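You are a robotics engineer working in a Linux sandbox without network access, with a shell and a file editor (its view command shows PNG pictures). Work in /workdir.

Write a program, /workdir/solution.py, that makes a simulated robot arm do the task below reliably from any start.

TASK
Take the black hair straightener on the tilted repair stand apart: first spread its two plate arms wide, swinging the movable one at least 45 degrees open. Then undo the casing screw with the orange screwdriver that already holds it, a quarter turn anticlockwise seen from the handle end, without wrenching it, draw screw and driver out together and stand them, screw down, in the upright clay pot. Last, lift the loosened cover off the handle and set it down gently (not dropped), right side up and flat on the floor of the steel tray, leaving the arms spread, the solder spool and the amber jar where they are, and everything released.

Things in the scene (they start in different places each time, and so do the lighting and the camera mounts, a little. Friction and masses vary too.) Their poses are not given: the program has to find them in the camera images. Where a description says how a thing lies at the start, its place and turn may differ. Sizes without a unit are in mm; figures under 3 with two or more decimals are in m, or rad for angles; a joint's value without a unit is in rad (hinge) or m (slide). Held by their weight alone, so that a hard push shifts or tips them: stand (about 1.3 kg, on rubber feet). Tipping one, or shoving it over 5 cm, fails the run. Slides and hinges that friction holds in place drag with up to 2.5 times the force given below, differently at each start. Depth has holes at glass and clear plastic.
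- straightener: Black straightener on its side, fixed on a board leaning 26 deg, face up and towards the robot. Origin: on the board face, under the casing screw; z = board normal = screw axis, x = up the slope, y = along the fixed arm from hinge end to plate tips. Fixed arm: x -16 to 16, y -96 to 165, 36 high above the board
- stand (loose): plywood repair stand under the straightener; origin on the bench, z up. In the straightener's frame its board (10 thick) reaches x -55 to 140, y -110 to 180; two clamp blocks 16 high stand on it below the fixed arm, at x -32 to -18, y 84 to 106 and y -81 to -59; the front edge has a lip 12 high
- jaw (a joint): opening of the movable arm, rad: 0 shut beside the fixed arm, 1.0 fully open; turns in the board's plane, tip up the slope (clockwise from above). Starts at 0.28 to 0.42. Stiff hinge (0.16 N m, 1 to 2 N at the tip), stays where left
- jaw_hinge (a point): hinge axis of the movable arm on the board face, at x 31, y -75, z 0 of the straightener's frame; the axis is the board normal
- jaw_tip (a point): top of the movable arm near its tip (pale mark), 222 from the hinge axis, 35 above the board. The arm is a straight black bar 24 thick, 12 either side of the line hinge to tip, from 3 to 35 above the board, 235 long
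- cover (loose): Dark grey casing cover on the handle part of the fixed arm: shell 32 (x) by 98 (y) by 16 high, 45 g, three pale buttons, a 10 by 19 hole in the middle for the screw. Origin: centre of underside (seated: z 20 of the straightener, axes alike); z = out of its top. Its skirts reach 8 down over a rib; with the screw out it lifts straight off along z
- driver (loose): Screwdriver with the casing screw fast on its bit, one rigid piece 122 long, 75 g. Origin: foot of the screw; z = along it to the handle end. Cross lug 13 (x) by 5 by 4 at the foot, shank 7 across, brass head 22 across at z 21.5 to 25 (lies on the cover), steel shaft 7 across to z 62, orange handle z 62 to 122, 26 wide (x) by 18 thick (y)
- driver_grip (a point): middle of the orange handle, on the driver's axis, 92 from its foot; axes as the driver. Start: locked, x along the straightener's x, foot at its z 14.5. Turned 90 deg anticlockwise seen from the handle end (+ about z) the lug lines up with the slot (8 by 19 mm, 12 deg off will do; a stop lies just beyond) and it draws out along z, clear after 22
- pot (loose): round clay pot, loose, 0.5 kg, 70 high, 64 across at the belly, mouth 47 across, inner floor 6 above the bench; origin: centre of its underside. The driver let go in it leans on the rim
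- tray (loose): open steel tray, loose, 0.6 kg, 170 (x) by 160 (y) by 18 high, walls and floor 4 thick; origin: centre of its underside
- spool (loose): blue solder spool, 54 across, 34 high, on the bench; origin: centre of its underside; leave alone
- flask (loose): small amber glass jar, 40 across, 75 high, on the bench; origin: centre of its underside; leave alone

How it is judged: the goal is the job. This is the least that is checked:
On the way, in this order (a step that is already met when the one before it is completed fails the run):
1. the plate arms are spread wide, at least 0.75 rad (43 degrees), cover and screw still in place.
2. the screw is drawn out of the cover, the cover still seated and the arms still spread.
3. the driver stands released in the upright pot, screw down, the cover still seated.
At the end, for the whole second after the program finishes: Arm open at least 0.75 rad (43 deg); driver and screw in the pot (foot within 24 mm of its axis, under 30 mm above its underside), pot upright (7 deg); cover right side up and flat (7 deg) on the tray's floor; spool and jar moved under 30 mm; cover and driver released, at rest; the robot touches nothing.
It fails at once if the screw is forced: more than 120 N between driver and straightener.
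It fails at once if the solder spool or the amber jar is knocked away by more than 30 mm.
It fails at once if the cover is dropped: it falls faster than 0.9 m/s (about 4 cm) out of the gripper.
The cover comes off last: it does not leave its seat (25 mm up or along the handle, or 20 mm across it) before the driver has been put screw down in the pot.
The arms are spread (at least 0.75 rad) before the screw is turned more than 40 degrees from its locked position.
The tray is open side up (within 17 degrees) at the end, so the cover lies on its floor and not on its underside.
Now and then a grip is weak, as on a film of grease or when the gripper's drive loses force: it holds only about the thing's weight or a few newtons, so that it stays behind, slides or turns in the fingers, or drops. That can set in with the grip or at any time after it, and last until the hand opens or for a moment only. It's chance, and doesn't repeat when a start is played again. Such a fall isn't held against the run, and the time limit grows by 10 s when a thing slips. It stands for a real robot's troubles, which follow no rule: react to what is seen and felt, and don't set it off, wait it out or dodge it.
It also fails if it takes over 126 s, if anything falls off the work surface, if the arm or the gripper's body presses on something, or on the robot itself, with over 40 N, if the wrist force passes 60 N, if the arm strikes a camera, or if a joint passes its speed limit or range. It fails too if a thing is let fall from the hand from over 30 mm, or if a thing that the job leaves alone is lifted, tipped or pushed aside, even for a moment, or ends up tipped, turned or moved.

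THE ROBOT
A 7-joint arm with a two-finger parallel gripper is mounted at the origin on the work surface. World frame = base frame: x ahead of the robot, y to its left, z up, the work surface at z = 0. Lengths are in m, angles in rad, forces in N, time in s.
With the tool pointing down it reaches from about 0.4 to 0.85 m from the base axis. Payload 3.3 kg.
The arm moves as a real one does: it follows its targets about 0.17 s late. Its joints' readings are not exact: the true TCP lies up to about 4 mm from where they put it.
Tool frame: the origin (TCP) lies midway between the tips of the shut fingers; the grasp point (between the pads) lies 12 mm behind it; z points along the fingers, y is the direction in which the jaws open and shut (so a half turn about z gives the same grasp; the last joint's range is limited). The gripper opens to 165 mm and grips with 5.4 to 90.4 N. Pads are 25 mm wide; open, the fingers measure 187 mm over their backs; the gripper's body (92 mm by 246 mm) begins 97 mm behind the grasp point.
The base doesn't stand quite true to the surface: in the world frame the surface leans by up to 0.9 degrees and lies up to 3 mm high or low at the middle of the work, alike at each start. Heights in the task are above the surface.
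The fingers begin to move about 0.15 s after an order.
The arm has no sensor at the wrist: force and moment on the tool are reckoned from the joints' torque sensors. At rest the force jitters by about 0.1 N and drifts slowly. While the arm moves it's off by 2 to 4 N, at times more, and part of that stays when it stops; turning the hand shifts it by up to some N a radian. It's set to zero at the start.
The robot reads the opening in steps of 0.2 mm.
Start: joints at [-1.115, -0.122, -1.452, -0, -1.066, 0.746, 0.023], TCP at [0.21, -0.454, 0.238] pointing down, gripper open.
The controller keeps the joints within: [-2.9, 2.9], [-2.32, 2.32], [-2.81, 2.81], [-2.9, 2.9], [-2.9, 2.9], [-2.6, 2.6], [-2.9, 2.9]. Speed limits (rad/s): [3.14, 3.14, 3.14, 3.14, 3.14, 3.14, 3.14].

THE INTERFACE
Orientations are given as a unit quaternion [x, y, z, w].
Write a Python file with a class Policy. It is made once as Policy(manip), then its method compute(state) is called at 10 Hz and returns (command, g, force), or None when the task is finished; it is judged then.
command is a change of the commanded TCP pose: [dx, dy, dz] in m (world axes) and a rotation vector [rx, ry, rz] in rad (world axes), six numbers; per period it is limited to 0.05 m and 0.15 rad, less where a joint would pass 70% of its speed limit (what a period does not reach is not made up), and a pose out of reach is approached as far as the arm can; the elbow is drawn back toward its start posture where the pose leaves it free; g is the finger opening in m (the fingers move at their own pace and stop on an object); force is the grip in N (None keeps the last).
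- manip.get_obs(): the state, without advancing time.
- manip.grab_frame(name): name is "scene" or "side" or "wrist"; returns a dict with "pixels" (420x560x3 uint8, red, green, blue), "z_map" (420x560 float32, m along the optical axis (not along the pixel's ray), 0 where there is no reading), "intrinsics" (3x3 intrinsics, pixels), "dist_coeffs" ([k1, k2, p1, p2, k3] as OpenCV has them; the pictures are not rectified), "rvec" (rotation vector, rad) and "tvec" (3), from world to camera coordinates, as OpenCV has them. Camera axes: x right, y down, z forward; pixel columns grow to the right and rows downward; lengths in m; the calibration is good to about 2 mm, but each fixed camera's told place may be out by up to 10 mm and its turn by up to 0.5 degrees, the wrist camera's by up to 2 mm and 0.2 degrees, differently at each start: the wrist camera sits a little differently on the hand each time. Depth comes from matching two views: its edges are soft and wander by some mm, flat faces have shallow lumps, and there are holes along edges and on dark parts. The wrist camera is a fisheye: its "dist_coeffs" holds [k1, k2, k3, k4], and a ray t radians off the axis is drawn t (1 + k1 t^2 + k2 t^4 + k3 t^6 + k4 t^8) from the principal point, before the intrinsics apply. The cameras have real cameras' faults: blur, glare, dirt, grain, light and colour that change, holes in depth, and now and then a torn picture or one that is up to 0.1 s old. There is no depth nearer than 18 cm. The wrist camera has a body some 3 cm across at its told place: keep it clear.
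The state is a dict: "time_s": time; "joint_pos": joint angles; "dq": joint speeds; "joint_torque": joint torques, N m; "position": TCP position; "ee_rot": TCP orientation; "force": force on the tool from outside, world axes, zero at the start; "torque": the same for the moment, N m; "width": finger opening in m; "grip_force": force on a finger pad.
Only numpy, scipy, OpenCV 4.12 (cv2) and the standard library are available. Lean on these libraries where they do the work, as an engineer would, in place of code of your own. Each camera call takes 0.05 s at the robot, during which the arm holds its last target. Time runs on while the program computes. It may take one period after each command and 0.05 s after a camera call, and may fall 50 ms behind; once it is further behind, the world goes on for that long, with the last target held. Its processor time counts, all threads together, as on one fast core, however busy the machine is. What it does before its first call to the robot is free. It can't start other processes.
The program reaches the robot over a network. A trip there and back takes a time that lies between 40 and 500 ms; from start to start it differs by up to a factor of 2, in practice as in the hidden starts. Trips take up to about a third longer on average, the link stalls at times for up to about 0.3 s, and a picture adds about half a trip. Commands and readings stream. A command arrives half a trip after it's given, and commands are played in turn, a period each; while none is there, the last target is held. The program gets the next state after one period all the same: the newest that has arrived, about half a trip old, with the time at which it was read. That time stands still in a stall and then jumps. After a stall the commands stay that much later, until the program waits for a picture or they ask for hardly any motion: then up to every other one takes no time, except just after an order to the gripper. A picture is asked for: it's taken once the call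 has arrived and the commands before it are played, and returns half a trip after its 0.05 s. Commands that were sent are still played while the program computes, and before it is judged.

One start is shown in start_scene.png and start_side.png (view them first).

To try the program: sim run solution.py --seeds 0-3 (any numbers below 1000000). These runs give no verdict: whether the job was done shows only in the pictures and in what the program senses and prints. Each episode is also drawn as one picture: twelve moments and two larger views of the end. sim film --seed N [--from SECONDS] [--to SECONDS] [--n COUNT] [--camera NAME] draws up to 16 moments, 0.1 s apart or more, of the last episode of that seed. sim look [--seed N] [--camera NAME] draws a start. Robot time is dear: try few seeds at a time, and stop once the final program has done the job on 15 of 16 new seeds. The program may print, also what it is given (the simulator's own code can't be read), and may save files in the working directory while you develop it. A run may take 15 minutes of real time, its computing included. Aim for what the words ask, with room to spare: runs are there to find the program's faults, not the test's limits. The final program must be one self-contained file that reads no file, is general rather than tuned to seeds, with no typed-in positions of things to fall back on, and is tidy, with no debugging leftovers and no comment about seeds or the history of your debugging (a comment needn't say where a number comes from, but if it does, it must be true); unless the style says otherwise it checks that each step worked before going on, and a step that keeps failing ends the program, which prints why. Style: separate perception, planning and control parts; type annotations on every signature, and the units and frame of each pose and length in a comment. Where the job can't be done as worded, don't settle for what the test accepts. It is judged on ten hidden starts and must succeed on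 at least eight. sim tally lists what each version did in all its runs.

View /workdir/start_scene.png

View /workdir/start_side.png

```bash
cd /workdir; ls -la; sim --help; sim run --help; sim look --help; sim film --help; nproc; python3 -V
```

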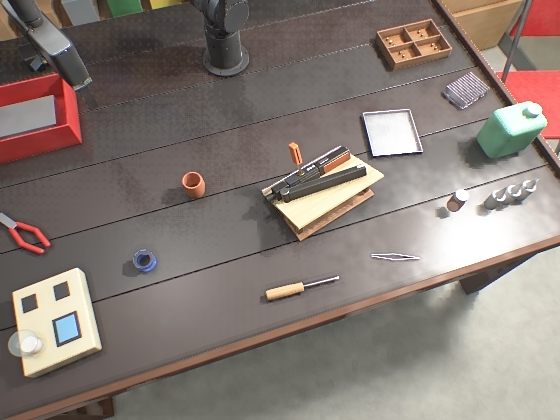

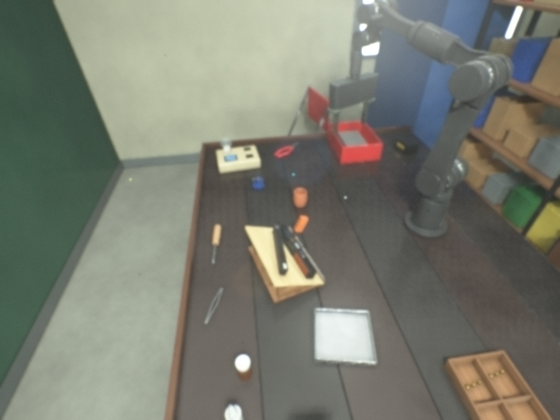

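```text
total 560
drwxr-xr-x  3 agent agent   4096 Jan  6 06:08 .
drwxr-xr-x 23 root  root    4096 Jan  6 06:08 ..
drwxr-xr-x  2 agent agent   4096 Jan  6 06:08 pics
-rw-r--r--  1 agent agent 298653 Jan  1  1970 start_scene.png
-rw-r--r--  1 agent agent 261266 Jan  1  1970 start_side.png
usage: sim [-h] {run,look,film,tally} ...

positional arguments:
  {run,look,film,tally}

options:
  -h, --help            show this help message and exit
usage: sim run [-h] [--seeds SEEDS] [--film] program

positional arguments:
  program

options:
  -h, --help     show this help message and exit
  --seeds SEEDS
  --film
usage: sim look [-h] [--seed SEED] [--camera CAMERA]

options:
  -h, --help       show this help message and exit
  --seed SEED
  --camera CAMERA
usage: sim film [-h] [--seed SEED] [--from START] [--to STOP] [--n N]
                [--camera CAMERA]

options:
  -h, --help       show this help message and exit
  --seed SEED
  --from START
  --to STOP
  --n N
  --camera CAMERA
4
Python 3.13.15
```

```bash
cd /workdir; for s in 1 2 3 4 5 6; do sim look --seed $s --camera scene; done; sim look --seed 1 --camera wrist; ls pics; sim tally; python3 -c "import cv2,scipy,numpy;print(cv2.__version__,scipy.__version__,numpy.__version__)"; python3 -c "import matplotlib"
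```

```text
picture: /workdir/pics/look_1.png
picture: /workdir/pics/look_2.png
picture: /workdir/pics/look_3.png
picture: /workdir/pics/look_4.png
picture: /workdir/pics/look_5.png
picture: /workdir/pics/look_6.png
picture: /workdir/pics/look_7.png
look_1.png
look_2.png
look_3.png
look_4.png
look_5.png
look_6.png
look_7.png
no runs yet
4.12.0 1.16.1 2.3.5
Traceback (most recent call last):
  File "<string>", line 1, in <module>
    import matplotlib
ModuleNotFoundError: No module named 'matplotlib'
```

```bash
cd /workdir; mkdir -p dev; python3 -c "
import cv2,numpy as np
I=[cv2.imread(f'pics/look_{i}.png') for i in range(1,8)]
print([i.shape for i in I])
cv2.imwrite('dev/m.png',np.vstack([np.hstack(I[:3]),np.hstack(I[3:6])]))"
```

View /workdir/dev/m.png

View /workdir/pics/look_7.png

```text
[(420, 560, 3), (420, 560, 3), (420, 560, 3), (420, 560, 3), (420, 560, 3), (420, 560, 3), (420, 560, 3)]
```

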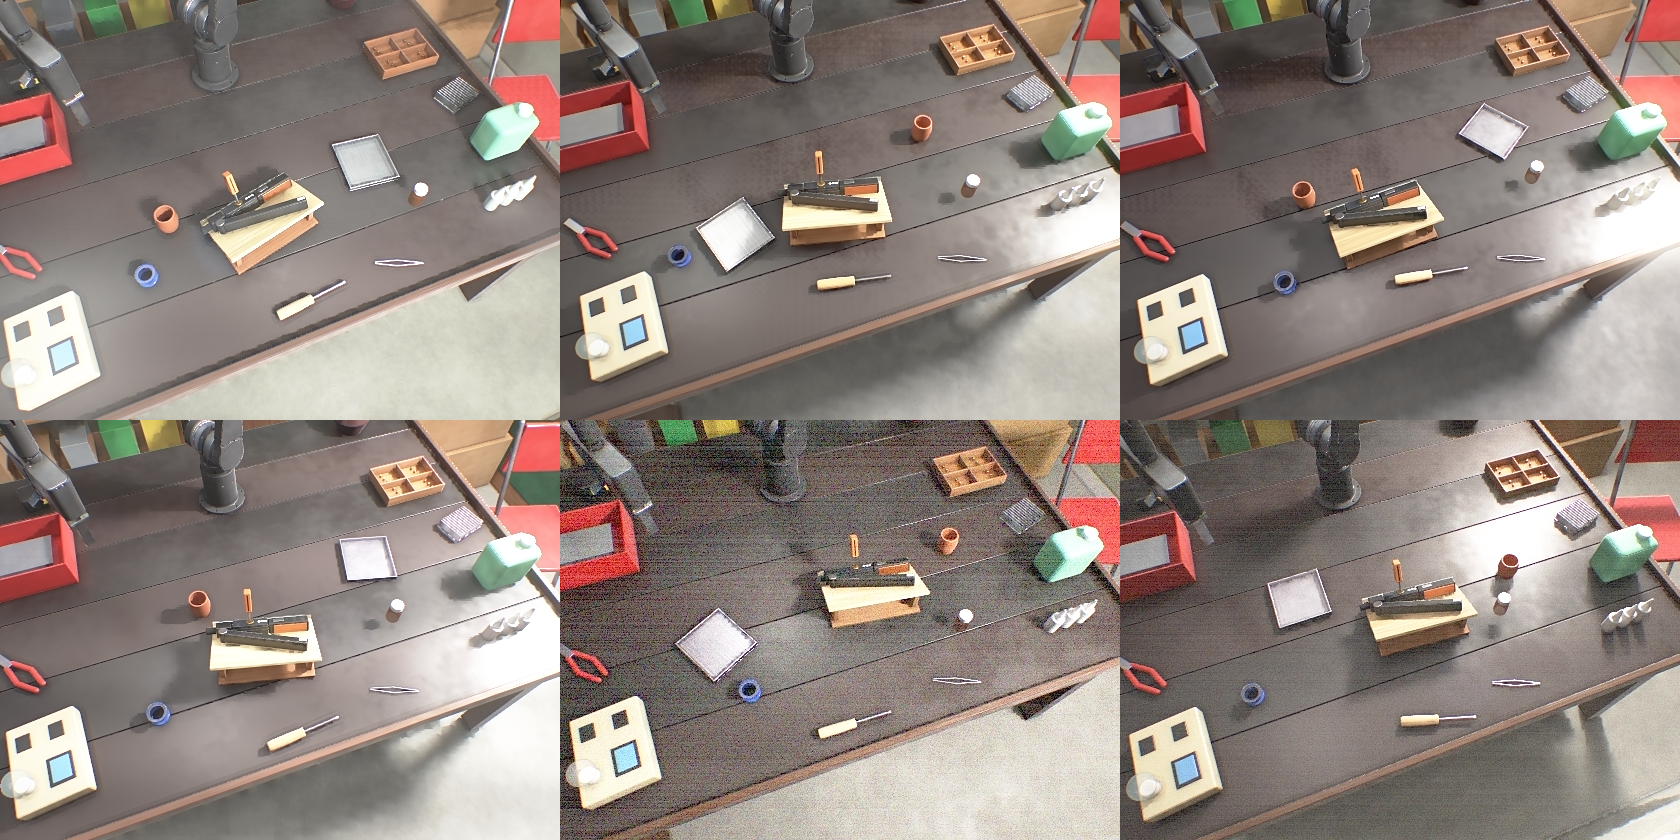

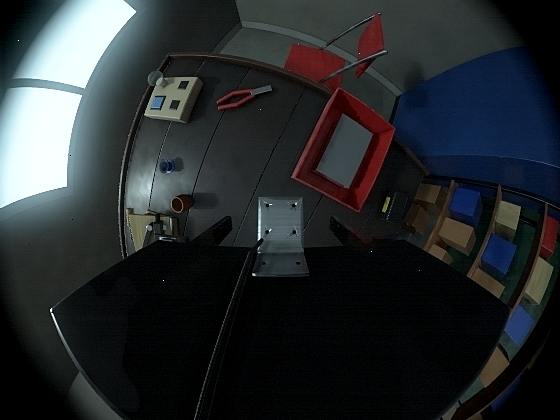

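```bash
cd /workdir; cat > dev/p0.py <<'E'
import numpy as np,pickle,time,os,glob
class Policy:
    def __init__(s,m): s.m=m
    def compute(s,st):
        d={'st':st}
        for n in ['scene','side','wrist']:
            d[n]=s.m.grab_frame(n); print(n,s.m.get_obs()['time_s'])
        d['scene2']=s.m.grab_frame('scene')
        k=abs(hash(d['scene']['tvec'].tobytes()))%100000
        print('key',k,st)
        pickle.dump(d,open(f'/workdir/dev/s0_{k}.pkl','wb'))
        return None
E
sim run dev/p0.py --seeds 1-2; ls dev
```

```text
seed 1: ran (3.18 s)
  peaks (forces smoothed over 0.04 s; joint_speed as a share of its limit): {'wrist_N': 0.13, 'joint_speed': 0.0}
  printed:
    scene 0.325
    side 0.7917
    wrist 1.3
    key 35314 {'time_s': 0.0, 'joint_pos': array([-1.11304222e+00, -1.20100019e-01, -1.45448691e+00,  3.50833341e-05,
           -1.06712556e+00,  7.43846030e-01,  2.29678620e-02]), 'dq': array([-0.00070857,  0.00063659,  0.00090708,  0.00056457, -0.00021912,
            0.00099769,  0.00031972]), 'joint_torque': array([-2.26736531e-01, -2.25401317e+01,  2.65734533e+01, -1.70088806e+00,
            2.48341727e+00,  1.29287652e-01,  2.37690222e-02]), 'position': array([ 0.21019787, -0.45289616,  0.23589209]), 'ee_rot': array([ 0.53794698,  0.84297657,  0.00099077, -0.00160126]), 'force': array([0., 0., 0.]), 'torque': array([ 0.00278139, -0.0063637 ,  0.00188277]), 'grip_force': 0.0, 'width': 0.16531900000000002}
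seed 2: ran (3.42 s)
  peaks (forces smoothed over 0.04 s; joint_speed as a share of its limit): {'wrist_N': 0.13, 'joint_speed': 0.0}
  printed:
    scene 0.3583
    side 0.875
    wrist 1.4083
    key 11639 {'time_s': 0.0, 'joint_pos': array([-1.11301806e+00, -1.20099405e-01, -1.45447537e+00,  5.12768284e-05,
           -1.06714509e+00,  7.43860431e-01,  2.29798246e-02]), 'dq': array([ 5.16637123e-04,  9.67528382e-04,  5.08605743e-04, -7.57674411e-04,
           -3.21512830e-04,  5.74466767e-04,  6.33283285e-05]), 'joint_torque': array([-2.30693774e-01, -2.25639607e+01,  2.65346530e+01, -1.73207458e+00,
            2.46740400e+00,  1.21078829e-01, -3.90514334e-03]), 'position': array([ 0.21021125, -0.45287831,  0.23589598]), 'ee_rot': array([ 0.53794021,  0.84298087,  0.00100343, -0.00160703]), 'force': array([0., 0., 0.]), 'torque': array([ 0.00070048,  0.00365447, -0.00199036]), 'grip_force': 0.0, 'width': 0.16531900000000002}
2 run
m.png
p0.py
s0_11639.pkl
s0_35314.pkl
```

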